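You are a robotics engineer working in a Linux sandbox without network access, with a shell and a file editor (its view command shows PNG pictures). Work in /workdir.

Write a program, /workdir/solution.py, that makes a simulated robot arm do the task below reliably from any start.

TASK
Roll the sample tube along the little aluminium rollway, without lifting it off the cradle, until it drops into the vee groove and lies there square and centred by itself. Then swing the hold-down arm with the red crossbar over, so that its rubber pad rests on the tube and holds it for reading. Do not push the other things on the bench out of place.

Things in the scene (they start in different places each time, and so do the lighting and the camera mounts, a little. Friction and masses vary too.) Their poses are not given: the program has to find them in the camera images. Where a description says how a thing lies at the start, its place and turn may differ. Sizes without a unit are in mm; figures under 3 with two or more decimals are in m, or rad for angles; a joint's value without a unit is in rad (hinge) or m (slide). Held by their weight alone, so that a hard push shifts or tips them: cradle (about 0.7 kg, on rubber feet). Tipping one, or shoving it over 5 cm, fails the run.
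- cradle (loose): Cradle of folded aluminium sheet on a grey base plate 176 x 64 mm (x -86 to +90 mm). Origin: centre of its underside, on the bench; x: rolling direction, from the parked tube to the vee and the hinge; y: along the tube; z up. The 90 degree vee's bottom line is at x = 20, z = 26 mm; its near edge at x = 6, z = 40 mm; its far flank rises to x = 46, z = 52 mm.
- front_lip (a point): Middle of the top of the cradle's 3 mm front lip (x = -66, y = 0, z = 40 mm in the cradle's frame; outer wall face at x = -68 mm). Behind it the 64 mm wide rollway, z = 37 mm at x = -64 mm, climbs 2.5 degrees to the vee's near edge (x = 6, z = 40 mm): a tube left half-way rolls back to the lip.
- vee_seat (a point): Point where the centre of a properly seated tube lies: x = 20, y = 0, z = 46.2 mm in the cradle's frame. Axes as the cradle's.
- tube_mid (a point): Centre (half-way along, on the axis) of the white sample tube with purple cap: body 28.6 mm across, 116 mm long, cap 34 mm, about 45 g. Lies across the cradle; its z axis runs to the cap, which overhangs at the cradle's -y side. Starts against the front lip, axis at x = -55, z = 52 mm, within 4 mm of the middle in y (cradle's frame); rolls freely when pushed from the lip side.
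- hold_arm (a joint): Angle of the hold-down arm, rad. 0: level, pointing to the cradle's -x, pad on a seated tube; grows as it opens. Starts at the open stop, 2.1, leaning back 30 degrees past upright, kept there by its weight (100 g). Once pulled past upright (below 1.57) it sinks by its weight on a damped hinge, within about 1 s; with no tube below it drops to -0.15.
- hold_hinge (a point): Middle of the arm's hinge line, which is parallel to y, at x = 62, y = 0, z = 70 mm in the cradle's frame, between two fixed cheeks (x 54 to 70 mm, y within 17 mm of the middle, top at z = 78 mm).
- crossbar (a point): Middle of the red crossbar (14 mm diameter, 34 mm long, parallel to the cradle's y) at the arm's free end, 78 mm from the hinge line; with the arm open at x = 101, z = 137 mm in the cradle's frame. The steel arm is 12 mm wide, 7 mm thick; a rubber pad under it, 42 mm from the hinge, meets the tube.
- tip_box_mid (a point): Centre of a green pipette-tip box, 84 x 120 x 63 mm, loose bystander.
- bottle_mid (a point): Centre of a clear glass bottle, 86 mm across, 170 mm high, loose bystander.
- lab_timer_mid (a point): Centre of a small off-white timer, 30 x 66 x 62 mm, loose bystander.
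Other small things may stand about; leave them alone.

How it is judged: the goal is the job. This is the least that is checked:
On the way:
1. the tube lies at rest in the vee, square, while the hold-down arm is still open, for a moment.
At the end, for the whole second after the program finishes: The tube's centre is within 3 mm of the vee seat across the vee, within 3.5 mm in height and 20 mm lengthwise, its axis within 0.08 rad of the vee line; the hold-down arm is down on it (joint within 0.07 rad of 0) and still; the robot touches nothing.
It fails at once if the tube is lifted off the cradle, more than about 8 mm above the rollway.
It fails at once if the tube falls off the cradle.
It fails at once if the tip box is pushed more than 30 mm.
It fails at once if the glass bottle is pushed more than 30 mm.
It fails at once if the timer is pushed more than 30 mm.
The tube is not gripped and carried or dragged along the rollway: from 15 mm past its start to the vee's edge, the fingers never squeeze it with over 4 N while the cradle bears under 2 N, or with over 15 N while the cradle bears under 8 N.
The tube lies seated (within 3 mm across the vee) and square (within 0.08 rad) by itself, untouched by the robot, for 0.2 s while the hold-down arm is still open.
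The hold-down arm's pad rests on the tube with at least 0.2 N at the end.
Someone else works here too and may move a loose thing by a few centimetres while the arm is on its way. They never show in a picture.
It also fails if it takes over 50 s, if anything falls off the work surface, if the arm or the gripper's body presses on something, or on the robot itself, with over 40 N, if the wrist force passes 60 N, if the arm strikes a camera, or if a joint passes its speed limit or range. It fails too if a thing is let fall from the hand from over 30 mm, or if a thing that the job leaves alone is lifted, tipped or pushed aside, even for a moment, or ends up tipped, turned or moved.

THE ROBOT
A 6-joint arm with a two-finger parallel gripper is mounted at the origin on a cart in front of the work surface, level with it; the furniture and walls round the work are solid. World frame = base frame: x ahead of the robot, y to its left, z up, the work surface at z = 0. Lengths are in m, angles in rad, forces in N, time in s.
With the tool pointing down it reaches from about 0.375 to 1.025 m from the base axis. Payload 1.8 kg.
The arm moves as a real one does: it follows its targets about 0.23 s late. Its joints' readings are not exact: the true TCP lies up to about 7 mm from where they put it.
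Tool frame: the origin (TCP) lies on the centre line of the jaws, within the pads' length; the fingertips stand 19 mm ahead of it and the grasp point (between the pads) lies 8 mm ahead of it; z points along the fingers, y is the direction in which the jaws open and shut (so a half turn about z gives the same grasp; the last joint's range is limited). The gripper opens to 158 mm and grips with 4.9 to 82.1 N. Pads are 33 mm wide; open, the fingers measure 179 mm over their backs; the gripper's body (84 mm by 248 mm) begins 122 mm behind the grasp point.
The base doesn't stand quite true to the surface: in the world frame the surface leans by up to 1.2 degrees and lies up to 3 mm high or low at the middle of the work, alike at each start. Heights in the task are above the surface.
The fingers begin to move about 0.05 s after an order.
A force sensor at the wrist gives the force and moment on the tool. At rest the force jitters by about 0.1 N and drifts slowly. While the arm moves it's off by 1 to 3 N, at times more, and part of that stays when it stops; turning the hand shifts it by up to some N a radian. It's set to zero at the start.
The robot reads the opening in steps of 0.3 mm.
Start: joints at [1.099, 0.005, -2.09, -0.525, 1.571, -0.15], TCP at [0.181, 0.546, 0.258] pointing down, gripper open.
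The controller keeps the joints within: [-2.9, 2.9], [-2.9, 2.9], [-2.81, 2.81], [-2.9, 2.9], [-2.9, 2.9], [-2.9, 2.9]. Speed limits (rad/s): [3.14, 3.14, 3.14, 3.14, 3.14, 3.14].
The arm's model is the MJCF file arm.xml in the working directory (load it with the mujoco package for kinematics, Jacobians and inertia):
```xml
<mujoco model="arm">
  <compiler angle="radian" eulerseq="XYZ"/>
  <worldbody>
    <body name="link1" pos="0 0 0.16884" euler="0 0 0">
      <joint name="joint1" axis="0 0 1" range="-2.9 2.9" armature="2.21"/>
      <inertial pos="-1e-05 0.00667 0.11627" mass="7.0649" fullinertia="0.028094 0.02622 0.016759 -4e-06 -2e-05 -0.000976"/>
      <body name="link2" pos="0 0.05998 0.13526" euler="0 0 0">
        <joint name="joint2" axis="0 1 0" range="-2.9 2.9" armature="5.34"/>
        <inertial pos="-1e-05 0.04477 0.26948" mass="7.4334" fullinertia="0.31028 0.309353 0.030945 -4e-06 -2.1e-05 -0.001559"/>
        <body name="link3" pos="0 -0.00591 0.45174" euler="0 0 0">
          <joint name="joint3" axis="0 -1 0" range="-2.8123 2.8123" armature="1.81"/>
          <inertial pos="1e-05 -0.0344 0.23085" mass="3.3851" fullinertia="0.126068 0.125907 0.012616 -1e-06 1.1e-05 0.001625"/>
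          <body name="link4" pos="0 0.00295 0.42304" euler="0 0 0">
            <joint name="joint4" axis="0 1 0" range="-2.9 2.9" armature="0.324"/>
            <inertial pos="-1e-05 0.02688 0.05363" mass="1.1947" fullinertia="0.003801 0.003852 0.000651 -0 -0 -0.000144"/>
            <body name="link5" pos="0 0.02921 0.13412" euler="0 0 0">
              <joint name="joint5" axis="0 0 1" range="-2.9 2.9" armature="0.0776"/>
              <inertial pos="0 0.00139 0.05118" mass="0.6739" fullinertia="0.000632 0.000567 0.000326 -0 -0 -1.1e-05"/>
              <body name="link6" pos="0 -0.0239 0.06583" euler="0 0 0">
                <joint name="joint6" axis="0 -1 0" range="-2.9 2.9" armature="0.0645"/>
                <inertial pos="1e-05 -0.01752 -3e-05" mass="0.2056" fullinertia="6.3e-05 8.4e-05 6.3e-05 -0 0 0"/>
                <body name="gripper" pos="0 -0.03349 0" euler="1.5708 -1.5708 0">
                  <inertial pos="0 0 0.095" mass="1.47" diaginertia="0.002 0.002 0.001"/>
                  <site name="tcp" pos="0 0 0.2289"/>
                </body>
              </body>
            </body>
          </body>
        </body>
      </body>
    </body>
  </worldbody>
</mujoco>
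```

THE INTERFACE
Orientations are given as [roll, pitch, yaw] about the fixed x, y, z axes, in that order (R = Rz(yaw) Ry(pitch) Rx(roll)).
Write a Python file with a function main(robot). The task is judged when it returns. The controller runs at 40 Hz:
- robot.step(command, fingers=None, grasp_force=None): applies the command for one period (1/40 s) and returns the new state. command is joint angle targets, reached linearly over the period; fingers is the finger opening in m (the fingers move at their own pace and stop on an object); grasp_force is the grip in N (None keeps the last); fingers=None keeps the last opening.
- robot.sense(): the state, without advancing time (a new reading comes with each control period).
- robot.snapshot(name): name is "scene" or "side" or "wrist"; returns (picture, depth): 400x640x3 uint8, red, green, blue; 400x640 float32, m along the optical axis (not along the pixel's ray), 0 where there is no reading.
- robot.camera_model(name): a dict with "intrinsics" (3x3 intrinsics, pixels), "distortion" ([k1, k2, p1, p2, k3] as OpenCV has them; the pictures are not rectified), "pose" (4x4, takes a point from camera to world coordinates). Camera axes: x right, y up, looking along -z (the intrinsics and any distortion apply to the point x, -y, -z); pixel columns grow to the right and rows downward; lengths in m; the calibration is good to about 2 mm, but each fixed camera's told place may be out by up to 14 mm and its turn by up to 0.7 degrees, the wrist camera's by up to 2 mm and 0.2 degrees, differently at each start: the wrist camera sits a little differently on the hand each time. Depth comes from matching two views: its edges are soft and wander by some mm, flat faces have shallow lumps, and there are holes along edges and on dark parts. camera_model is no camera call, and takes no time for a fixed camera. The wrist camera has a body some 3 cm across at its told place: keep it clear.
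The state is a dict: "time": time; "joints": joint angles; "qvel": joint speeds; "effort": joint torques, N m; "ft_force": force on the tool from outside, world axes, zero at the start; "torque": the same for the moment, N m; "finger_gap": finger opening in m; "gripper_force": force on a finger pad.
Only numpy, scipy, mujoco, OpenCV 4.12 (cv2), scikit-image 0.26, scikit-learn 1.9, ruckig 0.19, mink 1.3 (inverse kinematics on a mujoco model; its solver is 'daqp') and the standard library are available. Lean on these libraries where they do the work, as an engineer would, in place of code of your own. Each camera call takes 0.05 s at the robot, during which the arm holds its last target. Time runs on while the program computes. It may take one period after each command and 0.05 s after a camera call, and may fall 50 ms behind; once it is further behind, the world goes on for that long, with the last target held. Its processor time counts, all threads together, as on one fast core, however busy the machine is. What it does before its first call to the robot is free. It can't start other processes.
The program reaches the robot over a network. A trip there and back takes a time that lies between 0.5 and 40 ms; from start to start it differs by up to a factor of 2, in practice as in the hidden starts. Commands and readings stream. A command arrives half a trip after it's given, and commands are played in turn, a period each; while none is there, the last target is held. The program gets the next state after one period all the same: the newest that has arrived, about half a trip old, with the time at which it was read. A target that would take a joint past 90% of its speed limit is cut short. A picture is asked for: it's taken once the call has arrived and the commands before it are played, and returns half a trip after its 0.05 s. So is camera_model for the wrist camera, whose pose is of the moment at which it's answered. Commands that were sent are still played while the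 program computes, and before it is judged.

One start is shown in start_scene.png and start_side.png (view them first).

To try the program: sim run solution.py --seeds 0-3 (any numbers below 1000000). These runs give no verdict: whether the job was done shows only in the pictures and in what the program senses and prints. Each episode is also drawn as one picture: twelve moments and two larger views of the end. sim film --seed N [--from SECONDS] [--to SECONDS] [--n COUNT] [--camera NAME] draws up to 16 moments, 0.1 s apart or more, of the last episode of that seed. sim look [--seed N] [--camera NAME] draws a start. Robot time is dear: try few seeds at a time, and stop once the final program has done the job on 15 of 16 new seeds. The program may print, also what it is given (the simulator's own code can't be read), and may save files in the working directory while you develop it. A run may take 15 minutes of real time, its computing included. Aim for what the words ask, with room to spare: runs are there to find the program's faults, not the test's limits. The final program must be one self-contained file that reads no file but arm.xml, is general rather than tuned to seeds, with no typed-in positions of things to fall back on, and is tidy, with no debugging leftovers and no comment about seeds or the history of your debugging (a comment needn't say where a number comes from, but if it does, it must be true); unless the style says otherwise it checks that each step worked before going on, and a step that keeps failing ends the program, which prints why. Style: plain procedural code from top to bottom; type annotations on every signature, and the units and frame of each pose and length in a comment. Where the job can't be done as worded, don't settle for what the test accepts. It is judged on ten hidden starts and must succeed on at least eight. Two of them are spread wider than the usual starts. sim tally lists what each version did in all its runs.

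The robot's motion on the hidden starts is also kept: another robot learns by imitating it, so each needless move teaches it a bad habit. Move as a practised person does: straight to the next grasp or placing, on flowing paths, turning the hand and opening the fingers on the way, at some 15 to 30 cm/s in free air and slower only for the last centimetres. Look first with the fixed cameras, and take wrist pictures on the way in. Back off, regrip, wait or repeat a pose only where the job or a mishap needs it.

```bash
cd /workdir; ls -la; cat arm.xml | head -5; sim --help; nproc
```

View /workdir/start_scene.png

View /workdir/start_side.png

```text
total 804
drwxr-xr-x  3 agent agent   4096 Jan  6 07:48 .
drwxr-xr-x 23 root  root    4096 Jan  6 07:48 ..
-rw-r--r--  1 agent agent   2087 Jan  1  1970 arm.xml
drwxr-xr-x  2 agent agent   4096 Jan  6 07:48 pics
-rw-r--r--  1 agent agent 365137 Jan  1  1970 start_scene.png
-rw-r--r--  1 agent agent 434499 Jan  1  1970 start_side.png
<mujoco model="arm">
  <compiler angle="radian" eulerseq="XYZ"/>
  <worldbody>
    <body name="link1" pos="0 0 0.16884" euler="0 0 0">
      <joint name="joint1" axis="0 0 1" range="-2.9 2.9" armature="2.21"/>
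usage: sim [-h] {run,look,film,tally} ...

positional arguments:
  {run,look,film,tally}

options:
  -h, --help            show this help message and exit
4
```

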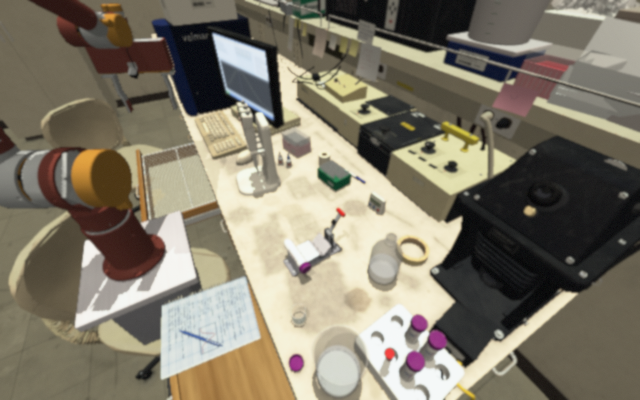

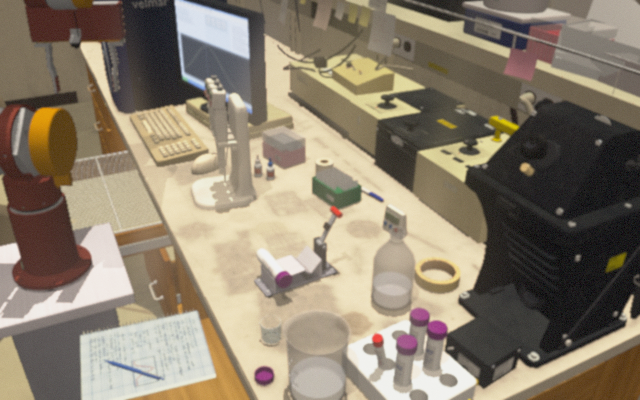

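```bash
cd /workdir; for c in run look film tally; do sim $c --help; done; ls pics
cat > cap.py <<'E'
import numpy as np, pickle, time
def main(robot):
    d={}
    for n in ("scene","side","wrist"):
        d[n]=(robot.snapshot(n),robot.camera_model(n))
    d['s']=robot.sense()
    print(d['s'],[d[n][1] for n in ("scene","side","wrist")])
    pickle.dump(d,open(f'/workdir/cap_{time.time_ns()}.pkl','wb'))
E
sim run cap.py --seeds 0; ls . pics
```

```text
usage: sim run [-h] [--seeds SEEDS] [--film] program

positional arguments:
  program

options:
  -h, --help     show this help message and exit
  --seeds SEEDS
  --film
usage: sim look [-h] [--seed SEED] [--camera CAMERA]

options:
  -h, --help       show this help message and exit
  --seed SEED
  --camera CAMERA
usage: sim film [-h] [--seed SEED] [--from START] [--to STOP] [--n N]
                [--camera CAMERA]

options:
  -h, --help       show this help message and exit
  --seed SEED
  --from START
  --to STOP
  --n N
  --camera CAMERA
usage: sim tally [-h] [program]

positional arguments:
  program

options:
  -h, --help  show this help message and exit
seed 0: ran (1.56 s)
  peaks (forces smoothed over 0.04 s; joint_speed as a share of its limit): {'wrist_N': 0.24, 'joint_speed': 0.0}
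  printed:
    {'time': 0.25, 'joints': array([ 1.09957367,  0.01055287, -2.09037119, -0.51840538,  1.57088527,
           -0.15049721]), 'qvel': array([ 0.00152262, -0.00061209, -0.00073235, -0.0002302 ,  0.0026342 ,
            0.00022098]), 'effort': array([-1.81473436e-01, -2.48852807e+01,  3.07697570e+01, -5.44816838e+00,
           -8.42615833e-04,  1.96747125e-02]), 'ft_force': array([ 0.00257211, -0.30053967, -0.07245711]), 'torque': array([-0.01191765, -0.01049254, -0.0007425 ]), 'gripper_force': 0.0, 'finger_gap': 0.15794999999999998} [{'intrinsics': array([[265.40896432,   0.        , 318.27211213],
           [  0.        , 265.40896432, 198.19774247],
           [  0.        ,   0.        ,   1.        ]]), 'distortion': array([-0.00260131,  0.        ,  0.        ,  0.        ,  0.        ]), 'pose': array([[ 0.86723302,  0.37497263, -0.32757047,  0.27929276],
           [-0.49644252,  0.60085713, -0.6265106 , -0.71610336],
           [-0.03810127,  0.7059506 ,  0.7072355 ,  0.70028624],
           [ 0.        ,  0.        ,  0.        ,  1.        ]])}, {'intrinsics': array([[569.66037961,   0.        , 322.20764532],
           [  0.        , 569.66037961, 207.21236973],
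           [  0.        ,   0.        ,   1.        ]]), 'distortion': array([-0.07860569,  0.        ,  0.        ,  0.        ,  0.        ]), 'pose': array([[ 0.88050874,  0.26292501, -0.3944297 ,  0.04383885],
           [-0.47268054,  0.42425374, -0.77238713, -1.19788653],
           [-0.03574162,  0.86653286,  0.49783867,  0.75233708],
           [ 0.        ,  0.        ,  0.        ,  1.        ]])}, {'intrinsics': array([[304.98990852,   0.        , 323.37599929],
           [  0.        , 304.98990852, 198.98619357],
           [  0.        ,   0.        ,   1.        ]]), 'distortion': array([-0.03168439,  0.        ,  0.        ,  0.        ,  0.        ]), 'pose': array([[ 0.94896932,  0.30655802,  0.07402305,  0.19898058],
           [-0.31536279,  0.92384238,  0.21693679,  0.62015353],
           [-0.00188192, -0.22921047,  0.97337507,  0.46217221],
           [ 0.        ,  0.        ,  0.        ,  1.        ]])}]
1 run
.:
arm.xml
cap.py
cap_1799221755419187442.pkl
pics
start_scene.png
start_side.png

pics:
```

```bash
cd /workdir; mkdir -p d; mv cap_*.pkl d/; sed -i 's#/workdir/cap_#/workdir/d/cap_#; /print/d' cap.py; sim run cap.py --seeds 1-7 | grep seed; ls d pics . 
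cat > v.py <<'E'
import pickle,glob,cv2,numpy as np
fs=sorted(glob.glob('d/cap_*'))
rows=[]
for f in fs:
    d=pickle.load(open(f,'rb'))
    print(d['scene'][1]['pose'][:3,3],d['side'][1]['pose'][:3,3],d['side'][1]['intrinsics'][0],d['s']['joints'])
    rows.append(d['side'][0][0])
cv2.imwrite('a.png',np.vstack([np.hstack(rows[i:i+2]) for i in range(0,8,2)])[:,:,::-1])
d=pickle.load(open(fs[0],'rb'))
cv2.imwrite('b.png',np.vstack([np.hstack([d[n][0][0][:,:,::-1],cv2.applyColorMap(np.uint8(np.clip(d[n][0][1]/2*255,0,255)),cv2.COLORMAP_TURBO)]) for n in('scene','side','wrist')]))
E
python v.py
```

View /workdir/a.png

View /workdir/b.png

```text
seed 1: ran (1.52 s)
seed 2: ran (1.56 s)
seed 3: ran (1.57 s)
seed 4: ran (1.54 s)
seed 5: ran (1.53 s)
seed 6: ran (1.52 s)
seed 7: ran (1.52 s)
.:
arm.xml
cap.py
d
pics
start_scene.png
start_side.png

d:
cap_1799221755419187442.pkl
cap_1799221770607276165.pkl
cap_1799221770762794617.pkl
cap_1799221770881946412.pkl
cap_1799221771994787078.pkl
cap_1799221775902485513.pkl
cap_1799221775944734793.pkl
cap_1799221776192671460.pkl

pics:
[ 0.27929276 -0.71610336  0.70028624] [ 0.04383885 -1.19788653  0.75233708] [569.66037961   0.         322.20764532] [ 1.09957367  0.01055287 -2.09037119 -0.51840538  1.57088527 -0.15049721]
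[ 0.28426165 -0.69649913  0.70583973] [ 0.04341467 -1.19281857  0.77112307] [569.66037961   0.         322.20764532] [ 1.0995897   0.01054526 -2.09037006 -0.51840033  1.57091283 -0.15050127]
[ 0.29888723 -0.69535949  0.69523886] [ 0.0618247  -1.19383339  0.77638535] [569.66037961   0.         322.20764532] [ 1.09951739  0.01055827 -2.09036589 -0.51841825  1.57081097 -0.15049588]
[ 0.27206948 -0.7099606   0.70102797] [ 0.0690906  -1.19394203  0.7728324 ] [569.66037961   0.         322.20764532] [ 1.09957121  0.01055064 -2.09036843 -0.5184041   1.57088658 -0.15049732]
[ 0.29003199 -0.68819548  0.72415078] [ 0.05047835 -1.19532106  0.77724904] [569.66037961   0.         322.20764532] [ 1.09953557  0.01056105 -2.09036511 -0.51841102  1.57083625 -0.15049925]
[ 0.28999791 -0.68337754  0.6982898 ] [ 0.06830646 -1.20476847  0.76660731] [569.66037961   0.         322.20764532] [ 1.09952058  0.01055965 -2.09036625 -0.51841373  1.5708203  -0.15050021]
[ 0.29908319 -0.68160061  0.72450435] [ 0.0436323  -1.19557478  0.78287031] [569.66037961   0.         322.20764532] [ 1.09951763  0.01056045 -2.0903687  -0.51841459  1.57081077 -0.15049681]
[ 0.26316177 -0.70279443  0.69238694] [ 0.04367363 -1.21244202  0.75141219] [569.66037961   0.         322.20764532] [ 1.09951803  0.01055795 -2.09037229 -0.51841544  1.57081168 -0.15049677]
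```

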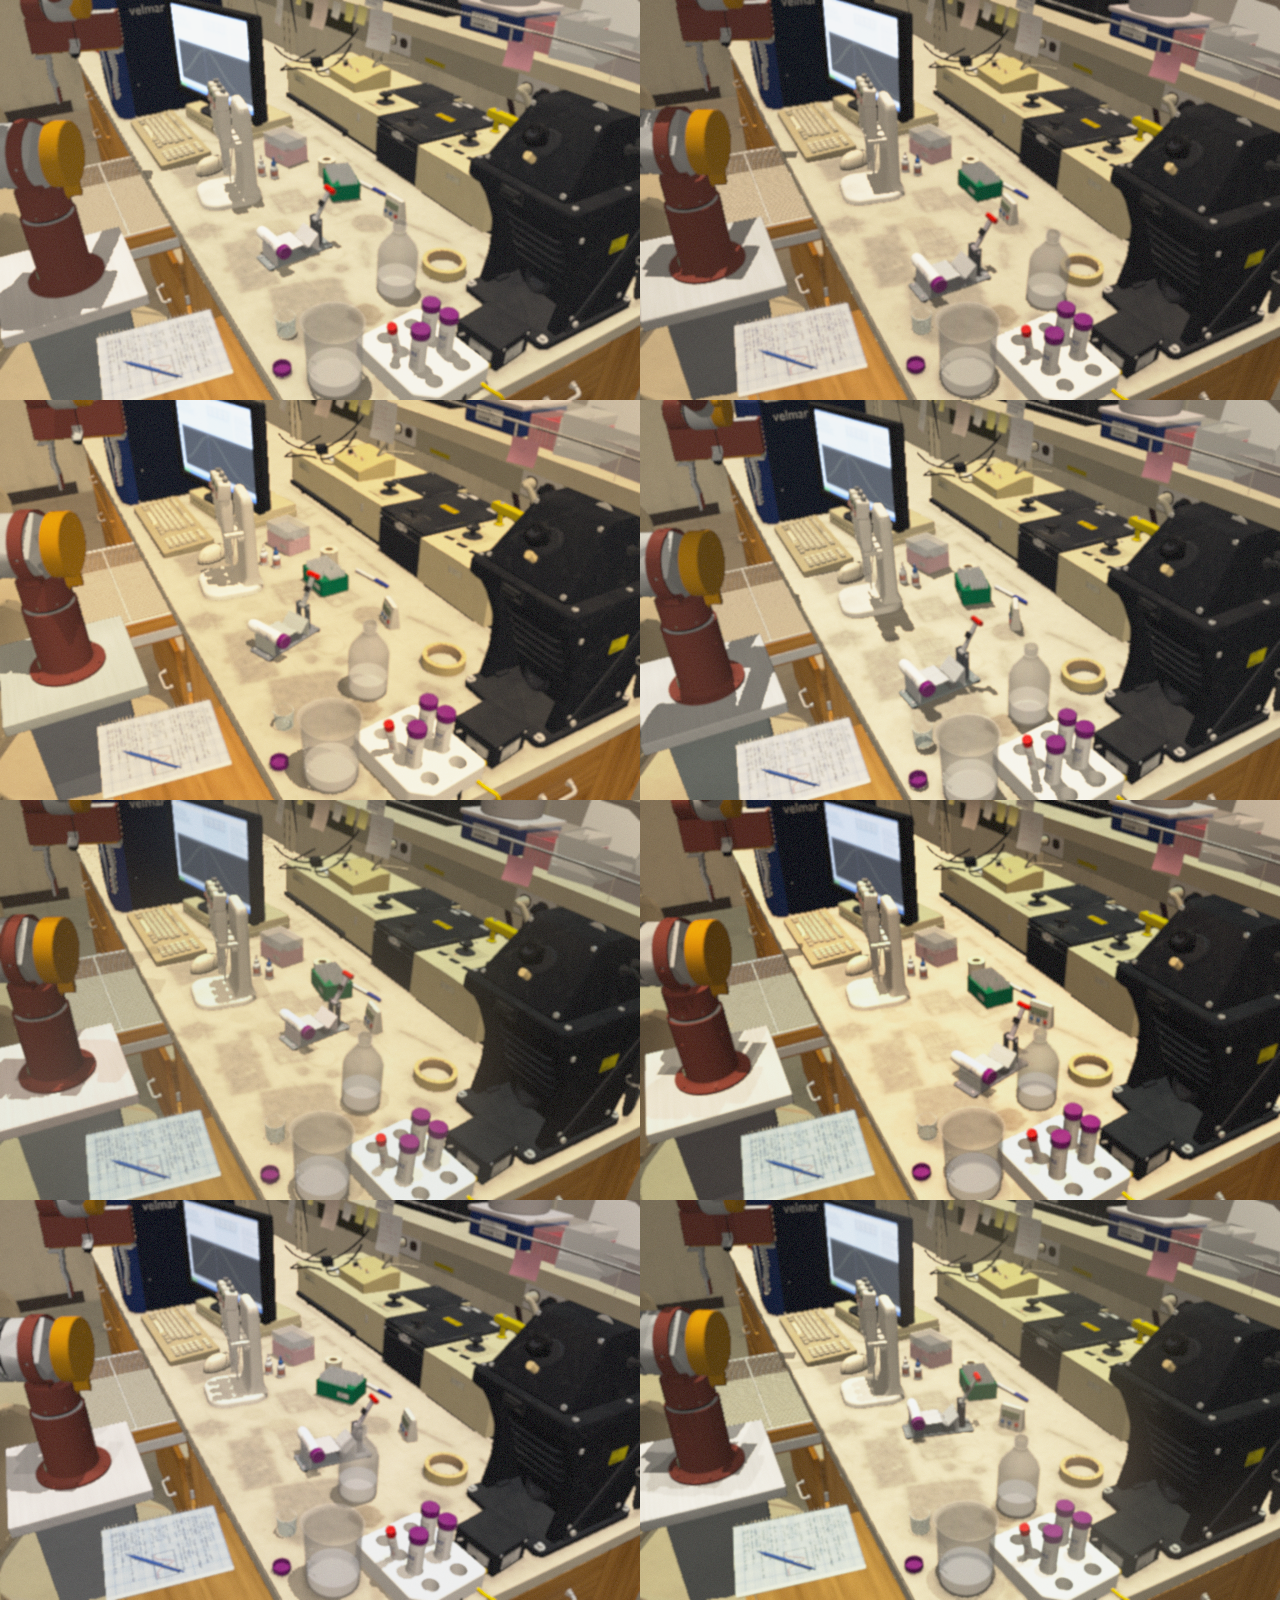

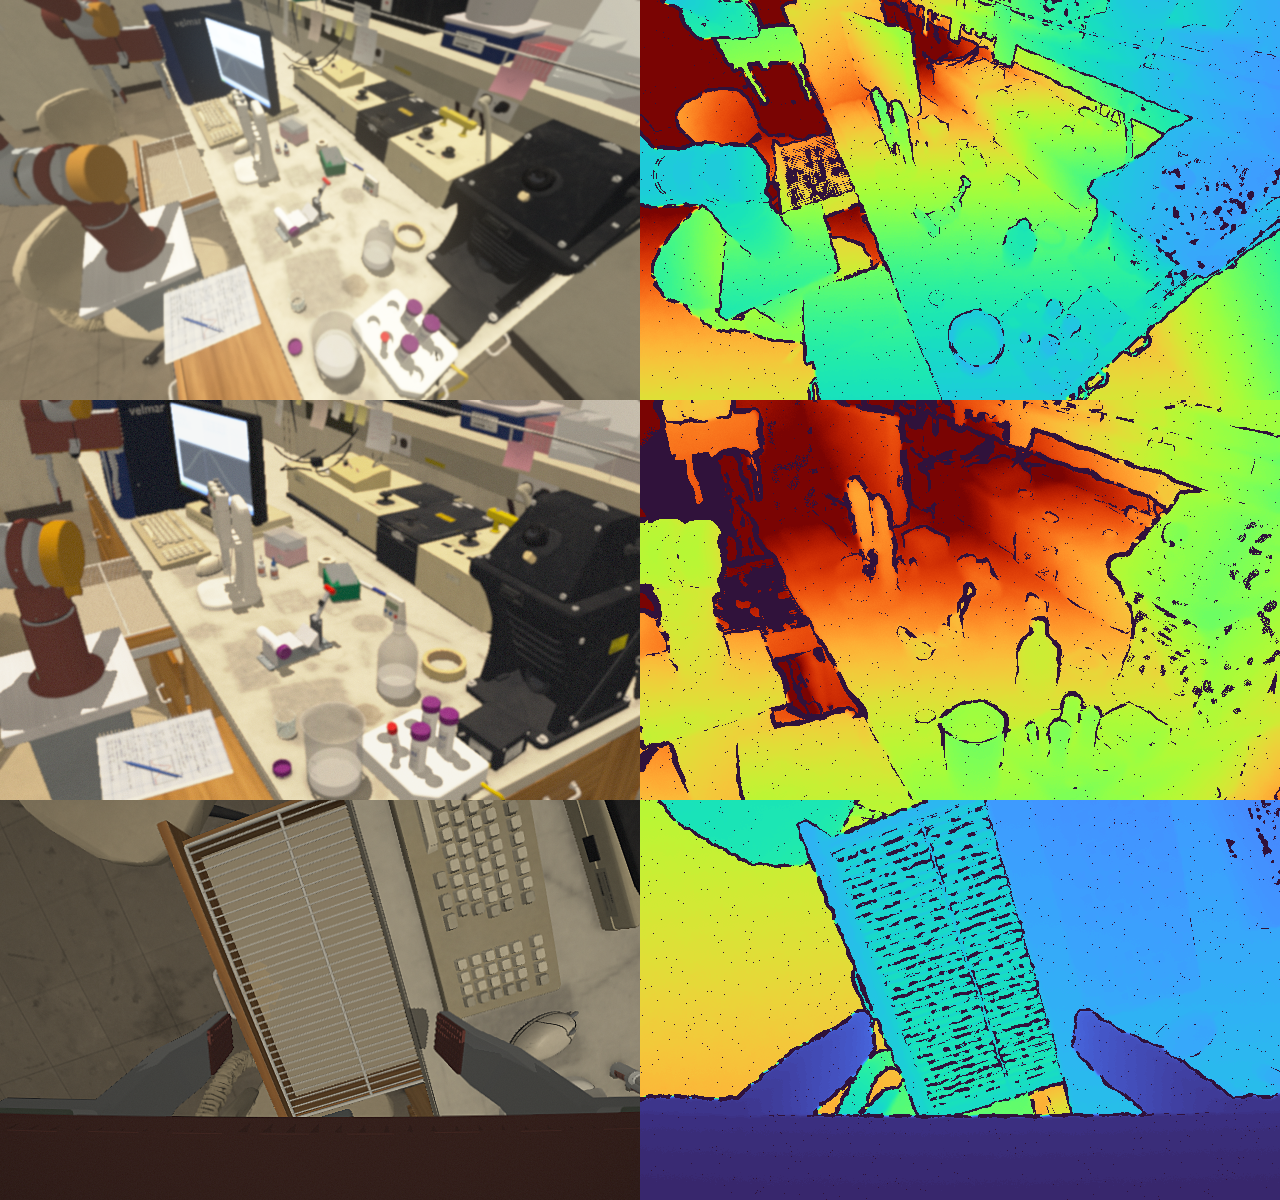

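```bash
cd /workdir; cat > u.py <<'E'
import pickle,glob,cv2,numpy as np,mujoco
m=mujoco.MjModel.from_xml_path('arm.xml');D=mujoco.MjData(m)
def fk(q):
    D.qpos[:]=q;mujoco.mj_kinematics(m,D);T=np.eye(4);T[:3,:3]=D.site_xmat[0].reshape(3,3);T[:3,3]=D.site_xpos[0];return T
def cloud(dep,c,pose=None):
    v,u=np.mgrid[:400,:640]
    n=cv2.undistortPoints(np.stack([u,v],-1).reshape(-1,1,2).astype(np.float32),c['intrinsics'],c['distortion']).reshape(400,640,2)
    p=np.stack([n[...,0]*dep,-n[...,1]*dep,-dep],-1)
    T=c['pose'] if pose is None else pose
    return p@T[:3,:3].T+T[:3,3]
E
cat > v.py <<'E'
from u import *
np.set_printoptions(precision=4,suppress=True)
try:
    import matplotlib; print('mpl')
except Exception as e: print(e)
fs=sorted(glob.glob('d/cap_*'))
ims=[]
for f in fs[:8]:
    d=pickle.load(open(f,'rb'))
    T=fk(d['s']['joints']);C=np.linalg.inv(T)@d['wrist'][1]['pose']
    if f in fs[:2]:print(T,C,sep='\n')
    if f in (fs[0],fs[5]):
        H=np.zeros((500,350));I=np.zeros((500,350,3),np.uint8)
        for n in('scene','side'):
            (im,dep),c=d[n];P=cloud(dep,c)[dep>0];col=im[dep>0]
            o=np.argsort(P[:,2]);P=P[o];col=col[o]
            i=((0.6-P[:,1])/.0025).astype(int);j=((P[:,0]-.1)/.0025).astype(int)
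            k=(i>=0)&(i<500)&(j>=0)&(j<350)&(P[:,2]>-.05)&(P[:,2]<.6)
            np.maximum.at(H,(i[k],j[k]),P[k,2]+.02);I[i[k],j[k]]=col[k]
        ims.append(np.hstack([I[:,:,::-1],cv2.applyColorMap(np.uint8(np.clip(H/.42*255,0,255)),cv2.COLORMAP_TURBO)]))
    (im,dep),c=d['wrist'];P=cloud(dep,c,C)[(dep>0)&(dep<.3)]
    for s in(1,-1):
      Q=P[(P[:,1]*s>.05)&(P[:,2]>-.1)&(abs(P[:,0])<.03)]
      print(s,Q[:,2].max(),end=' ')
      if f==fs[0]:
        print()
        for z in np.arange(-.1,.025,.005):
            R=Q[(Q[:,2]>z)&(Q[:,2]<z+.005)]
            if len(R):print(round(z,3),np.percentile(R[:,0],[2,98]),np.percentile(R[:,1],[2,98]))
    print()
cv2.imwrite('a.png',cv2.resize(np.hstack(ims),None,fx=1.3,fy=1.3))
E
python v.py
```

View /workdir/a.png

```text
No module named 'matplotlib'
[[ 0.3152  0.949  -0.0054  0.1802]
 [ 0.9489 -0.3153 -0.0104  0.5438]
 [-0.0116 -0.0018 -0.9999  0.2533]
 [ 0.      0.      0.      1.    ]]
[[-0.0001  0.976   0.2179  0.076 ]
 [ 1.      0.0001  0.0001 -0.0067]
 [ 0.      0.2179 -0.976  -0.2098]
 [ 0.      0.      0.      1.    ]]
1 0.06991008861783982 
-0.1 [0.0016 0.0164] [0.0833 0.1   ]
-0.095 [-0.002   0.0167] [0.0845 0.0997]
-0.09 [-0.0041  0.0166] [0.0847 0.0986]
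-0.085 [-0.0073  0.0164] [0.0853 0.0989]
-0.08 [-0.0106  0.0163] [0.0862 0.1044]
-0.075 [-0.0133  0.016 ] [0.0867 0.0994]
-0.07 [-0.0147  0.0161] [0.0874 0.0954]
-0.065 [-0.014   0.0164] [0.0872 0.0999]
-0.06 [-0.0152  0.0163] [0.0864 0.0962]
-0.055 [-0.0152  0.0163] [0.085  0.0966]
-0.05 [-0.0158  0.0164] [0.0838 0.1008]
-0.045 [-0.0177  0.0162] [0.0829 0.1086]
-0.04 [-0.0155  0.0159] [0.0827 0.0994]
-0.035 [-0.0196  0.0158] [0.0827 0.0956]
-0.03 [-0.0154  0.0161] [0.0803 0.0962]
-0.025 [-0.0133  0.0163] [0.0798 0.1041]
-0.02 [-0.0144  0.016 ] [0.0795 0.0958]
-0.015 [-0.0182  0.0159] [0.0793 0.1063]
-0.01 [-0.014   0.0166] [0.079  0.1086]
-0.005 [-0.0141  0.0169] [0.0791 0.0946]
0.0 [-0.0133  0.0171] [0.0792 0.0986]
0.005 [-0.0143  0.0168] [0.0793 0.112 ]
0.01 [-0.0185  0.0163] [0.0798 0.108 ]
0.015 [-0.0171  0.0149] [0.0811 0.1278]
0.02 [-0.0219  0.0092] [0.0827 0.1061]
-1 0.07362357442657169 
-0.1 [0.0011 0.0168] [-0.0942 -0.0753]
-0.095 [-0.0021  0.0166] [-0.0986 -0.08  ]
-0.09 [-0.0047  0.0164] [-0.0945 -0.0824]
-0.085 [-0.0082  0.0164] [-0.1178 -0.0817]
-0.08 [-0.0109  0.0165] [-0.0953 -0.0833]
-0.075 [-0.0127  0.0161] [-0.1015 -0.084 ]
-0.07 [-0.0141  0.0161] [-0.0953 -0.0847]
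-0.065 [-0.0139  0.0161] [-0.0949 -0.0845]
-0.06 [-0.0157  0.016 ] [-0.0974 -0.0833]
-0.055 [-0.0161  0.0161] [-0.0945 -0.0823]
-0.05 [-0.0157  0.0159] [-0.0997 -0.081 ]
-0.045 [-0.0175  0.0166] [-0.0952 -0.08  ]
-0.04 [-0.0198  0.0167] [-0.0972 -0.0797]
-0.035 [-0.02    0.0164] [-0.1023 -0.0795]
-0.03 [-0.0147  0.016 ] [-0.0906 -0.0781]
-0.025 [-0.0155  0.0162] [-0.093  -0.0779]
-0.02 [-0.0201  0.0159] [-0.0914 -0.0779]
-0.015 [-0.0154  0.0156] [-0.0971 -0.0779]
-0.01 [-0.0207  0.0158] [-0.1074 -0.0778]
-0.005 [-0.0142  0.016 ] [-0.0868 -0.0776]
0.0 [-0.0177  0.0158] [-0.0935 -0.0775]
0.005 [-0.0209  0.0158] [-0.0874 -0.0774]
0.01 [-0.0217  0.0157] [-0.0906 -0.0778]
0.015 [-0.0187  0.0146] [-0.0907 -0.0789]
0.02 [-0.0237  0.0134] [-0.1027 -0.081 ]

[[ 0.3152  0.949  -0.0054  0.1802]
 [ 0.949  -0.3152 -0.0104  0.5438]
 [-0.0116 -0.0019 -0.9999  0.2533]
 [ 0.      0.      0.      1.    ]]
[[-0.0001  0.976   0.2179  0.076 ]
 [ 1.      0.0001  0.     -0.0067]
 [ 0.      0.2179 -0.976  -0.2098]
 [ 0.      0.      0.      1.    ]]
1 0.06360572119553276 -1 0.07765213216495831 
1 0.07345806490591211 -1 0.06960467357144934 
1 0.07816093674439833 -1 0.07250827045086011 
1 0.07428742349456541 -1 0.06750071031588539 
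1 0.07439883543709142 -1 0.06312225973926566 
1 0.07502527690057242 -1 0.0602546705469979 
1 0.07877881458494013 -1 0.07565690282983217
```

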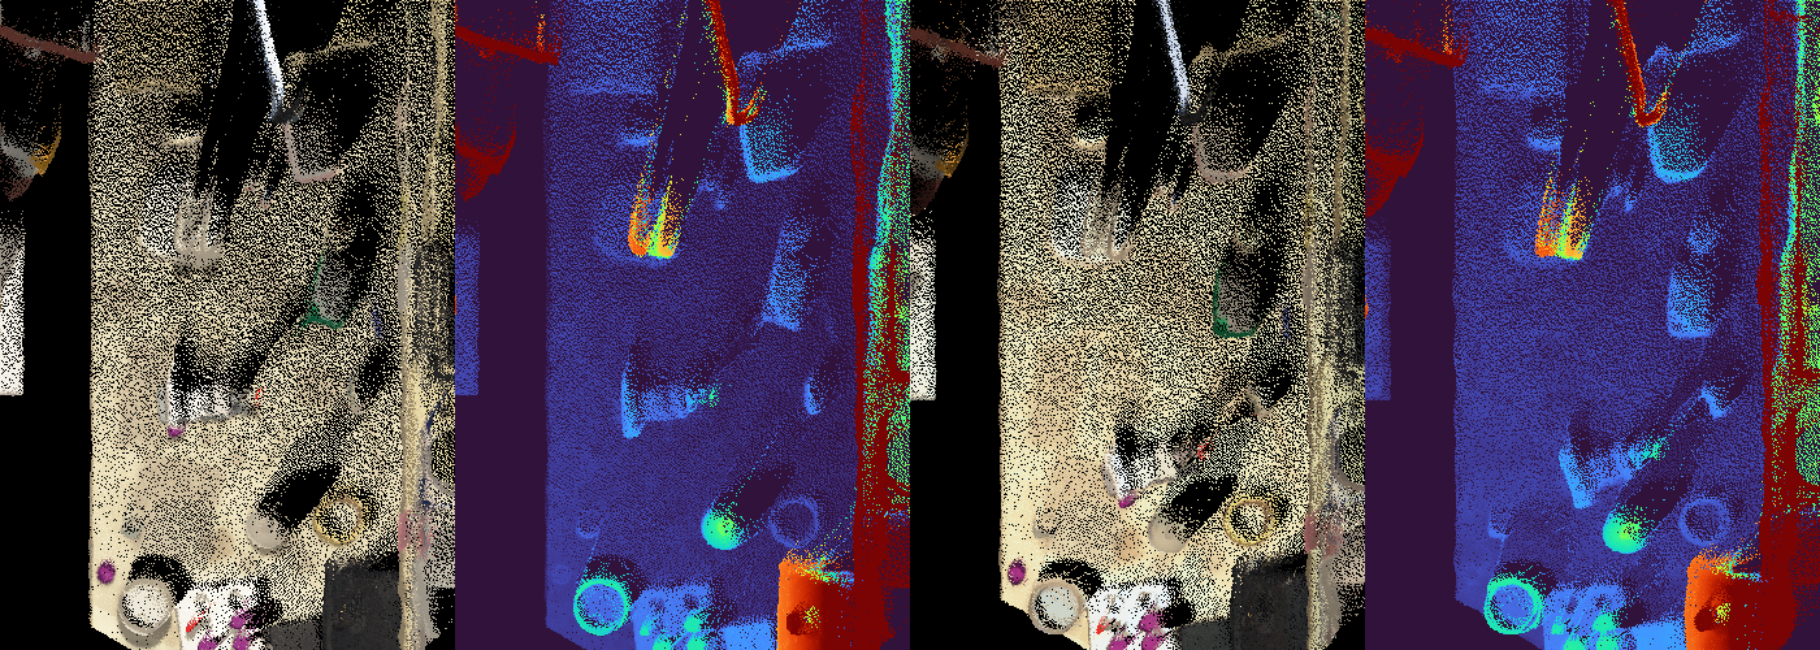

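```bash
cd /workdir; cat > v.py <<'E'
from u import *
np.set_printoptions(precision=3,suppress=True,linewidth=200)
fs=sorted(glob.glob('d/cap_*'))
crops=[]
for f in fs[:8]:
    d=pickle.load(open(f,'rb'));print(f)
    row=[]
    for n in('scene','side'):
        (im,dep),c=d[n];P=cloud(dep,c);R=cloud(np.ones_like(dep),c)-c['pose'][:3,3];o=c['pose'][:3,3]
        k=(dep>0)&(P[...,0]>.3)&(P[...,0]<.8)&(abs(P[...,1]+.15)<.35)&(abs(P[...,2])<.04)
        Q=P[k]
        for t in(.02,.01,.005,.004):
            w=np.linalg.lstsq(np.c_[Q[:,:2]-[.5,-.15],np.ones(len(Q))],Q[:,2],rcond=None)[0];Q=P[k];Q=Q[abs(np.c_[Q[:,:2]-[.5,-.15],np.ones(len(Q))]@w-Q[:,2])<t]
        print(' ',n,'plane',w*1000)
        h=cv2.cvtColor(im,cv2.COLOR_RGB2HSV).astype(int)
        for nm,M,z in(('red',((h[...,0]<8)|(h[...,0]>172))&(h[...,1]>130)&(h[...,2]>120),.137),('pur',(h[...,0]>135)&(h[...,0]<170)&(h[...,1]>80)&(h[...,2]>40),.052)):
            N,L,S,C=cv2.connectedComponentsWithStats(M.astype(np.uint8))
            for i in range(1,N):
                if S[i,4]<5:continue
                r=R[L==i].mean(0);p=o+r*(z+w[2]-o[2])/r[2]
                if .25<p[0]<.9 and -.45<p[1]<.3:
                    print('    ',nm,S[i,4],p,np.median(P[(L==i)&(dep>0)],0),np.median(h[L==i],0))
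        k=(dep>0)&(P[...,2]>.17)&(P[...,0]>.3)&(P[...,0]<.58)&(abs(P[...,1]-.1)<.25)
        print('    stand',np.percentile(P[k],1,0),np.percentile(P[k],99.5,0))
E
python v.py
```

```text
d/cap_1799221755419187442.pkl
  scene plane [-14.185  13.634   6.761]
     red 26 [ 0.596 -0.168  0.144] [ 0.596 -0.166  0.144] [  3.5 157.5 227. ]
     pur 27 [ 0.443 -0.224  0.059] [ 0.439 -0.236  0.073] [162.  97. 154.]
    stand [0.444 0.108 0.174] [0.535 0.23  0.328]
  side plane [-14.876   7.676  -7.38 ]
     red 67 [ 0.592 -0.164  0.13 ] [ 0.595 -0.161  0.124] [  3. 220. 201.]
     pur 157 [ 0.438 -0.228  0.045] [ 0.437 -0.231  0.048] [158. 144.  96.]
    stand [0.436 0.11  0.171] [0.526 0.323 0.314]
d/cap_1799221770607276165.pkl
  scene plane [ -2.732  -1.436 -11.886]
     red 37 [ 0.58  -0.289  0.125] [ 0.578 -0.291  0.125] [  2. 177. 215.]
     pur 83 [ 0.424 -0.353  0.04 ] [ 0.422 -0.36   0.053] [158. 131. 115.]
    stand [0.44  0.118 0.171] [0.525 0.332 0.306]
  side plane [ -0.871  -9.579 -10.241]
     red 70 [ 0.586 -0.296  0.127] [ 0.589 -0.288  0.121] [  3.  204.5 211.5]
     pur 198 [ 0.431 -0.36   0.042] [ 0.429 -0.363  0.046] [158. 143.  84.]
    stand [0.449 0.108 0.172] [0.555 0.329 0.3  ]
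d/cap_1799221770762794617.pkl
  scene plane [-4.239  9.771 -5.012]
     red 47 [ 0.586 -0.113  0.132] [ 0.589 -0.109  0.126] [  3. 183. 220.]
     pur 66 [ 0.454 -0.219  0.047] [ 0.452 -0.225  0.055] [161. 131. 133.]
    stand [0.445 0.11  0.171] [0.54  0.254 0.316]
  side plane [-7.715  0.5   -9.759]
     red 70 [ 0.583 -0.123  0.127] [ 0.589 -0.114  0.121] [  3.  220.5 223. ]
     pur 156 [ 0.453 -0.227  0.042] [ 0.452 -0.231  0.043] [160.5 150.5 116. ]
    stand [0.451 0.103 0.171] [0.536 0.313 0.308]
d/cap_1799221770881946412.pkl
  scene plane [-5.946 14.486 -2.079]
     red 34 [ 0.559 -0.255  0.135] [ 0.557 -0.256  0.132] [  2. 175. 221.]
     pur 82 [ 0.407 -0.318  0.05 ] [ 0.406 -0.322  0.055] [158.  133.5 109.5]
    stand [0.436 0.115 0.173] [0.527 0.297 0.32 ]
  side plane [1.896 8.391 4.172]
     red 61 [ 0.574 -0.251  0.141] [ 0.58  -0.248  0.131] [  3. 202. 206.]
     pur 186 [ 0.421 -0.317  0.056] [ 0.419 -0.321  0.059] [157. 146.  95.]
    stand [0.447 0.12  0.173] [0.544 0.329 0.319]
d/cap_1799221771994787078.pkl
  scene plane [-12.214   2.645   4.351]
     red 27 [ 0.687 -0.101  0.141] [ 0.691 -0.09   0.134] [  3. 164. 202.]
     pur 22 [ 0.541 -0.17   0.056] [ 0.535 -0.181  0.07 ] [163.  100.5 152. ]
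    stand [0.431 0.108 0.172] [0.527 0.273 0.322]
  side plane [-10.212   8.707  -3.807]
     red 48 [ 0.691 -0.107  0.133] [ 0.697 -0.086  0.127] [  3. 185. 215.]
     pur 69 [ 0.544 -0.173  0.048] [ 0.541 -0.179  0.053] [164. 103. 130.]
     pur 10 [ 0.54  -0.197  0.048] [ 0.547 -0.183  0.038] [169.   85.   99.5]
    stand [0.429 0.104 0.172] [0.518 0.256 0.313]
d/cap_1799221775902485513.pkl
  scene plane [-11.257   0.238  -0.083]
     red 45 [ 0.662 -0.272  0.137] [ 0.665 -0.272  0.134] [  2. 185. 205.]
     pur 68 [ 0.525 -0.366  0.052] [ 0.52  -0.37   0.062] [160.  144.  130.5]
    stand [0.442 0.105 0.171] [0.532 0.308 0.316]
  side plane [2.444 5.891 9.71 ]
     red 64 [ 0.652 -0.275  0.147] [ 0.662 -0.26   0.134] [  3.  220.5 219.5]
     red 6 [ 0.653 -0.358  0.147] [ 0.768 -0.189  0.026] [  4.  165.5 158.5]
     pur 168 [ 0.515 -0.368  0.062] [ 0.514 -0.368  0.062] [160.  155.5  88.5]
    stand [0.429 0.108 0.173] [0.527 0.262 0.328]
d/cap_1799221775944734793.pkl
  scene plane [-2.335  6.735  5.465]
     red 29 [ 0.664 -0.231  0.142] [ 0.663 -0.234  0.144] [  3. 164. 224.]
     pur 39 [ 0.502 -0.263  0.057] [ 0.498 -0.271  0.069] [161.  98. 145.]
    stand [0.442 0.113 0.174] [0.527 0.266 0.325]
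  side plane [2.166 1.902 7.684]
     red 49 [ 0.667 -0.234  0.145] [ 0.671 -0.232  0.137] [  3. 202. 217.]
     pur 163 [ 0.505 -0.27   0.06 ] [ 0.503 -0.27   0.06 ] [156. 150.  96.]
    stand [0.446 0.114 0.173] [0.54  0.282 0.322]
d/cap_1799221776192671460.pkl
  scene plane [-12.389   8.826   0.931]
     red 32 [ 0.641 -0.102  0.138] [ 0.646 -0.091  0.131] [  3.  177.  197.5]
     pur 22 [ 0.478 -0.106  0.053] [ 0.473 -0.12   0.067] [162.5  96.  145.5]
    stand [0.438 0.106 0.172] [0.53  0.307 0.319]
  side plane [-2.241  1.705  0.602]
     red 46 [ 0.639 -0.091  0.138] [ 0.644 -0.077  0.126] [  3.  176.5 219.5]
     pur 139 [ 0.472 -0.107  0.053] [ 0.471 -0.109  0.054] [159. 126.  83.]
    stand [0.43  0.121 0.172] [0.519 0.31  0.314]
```

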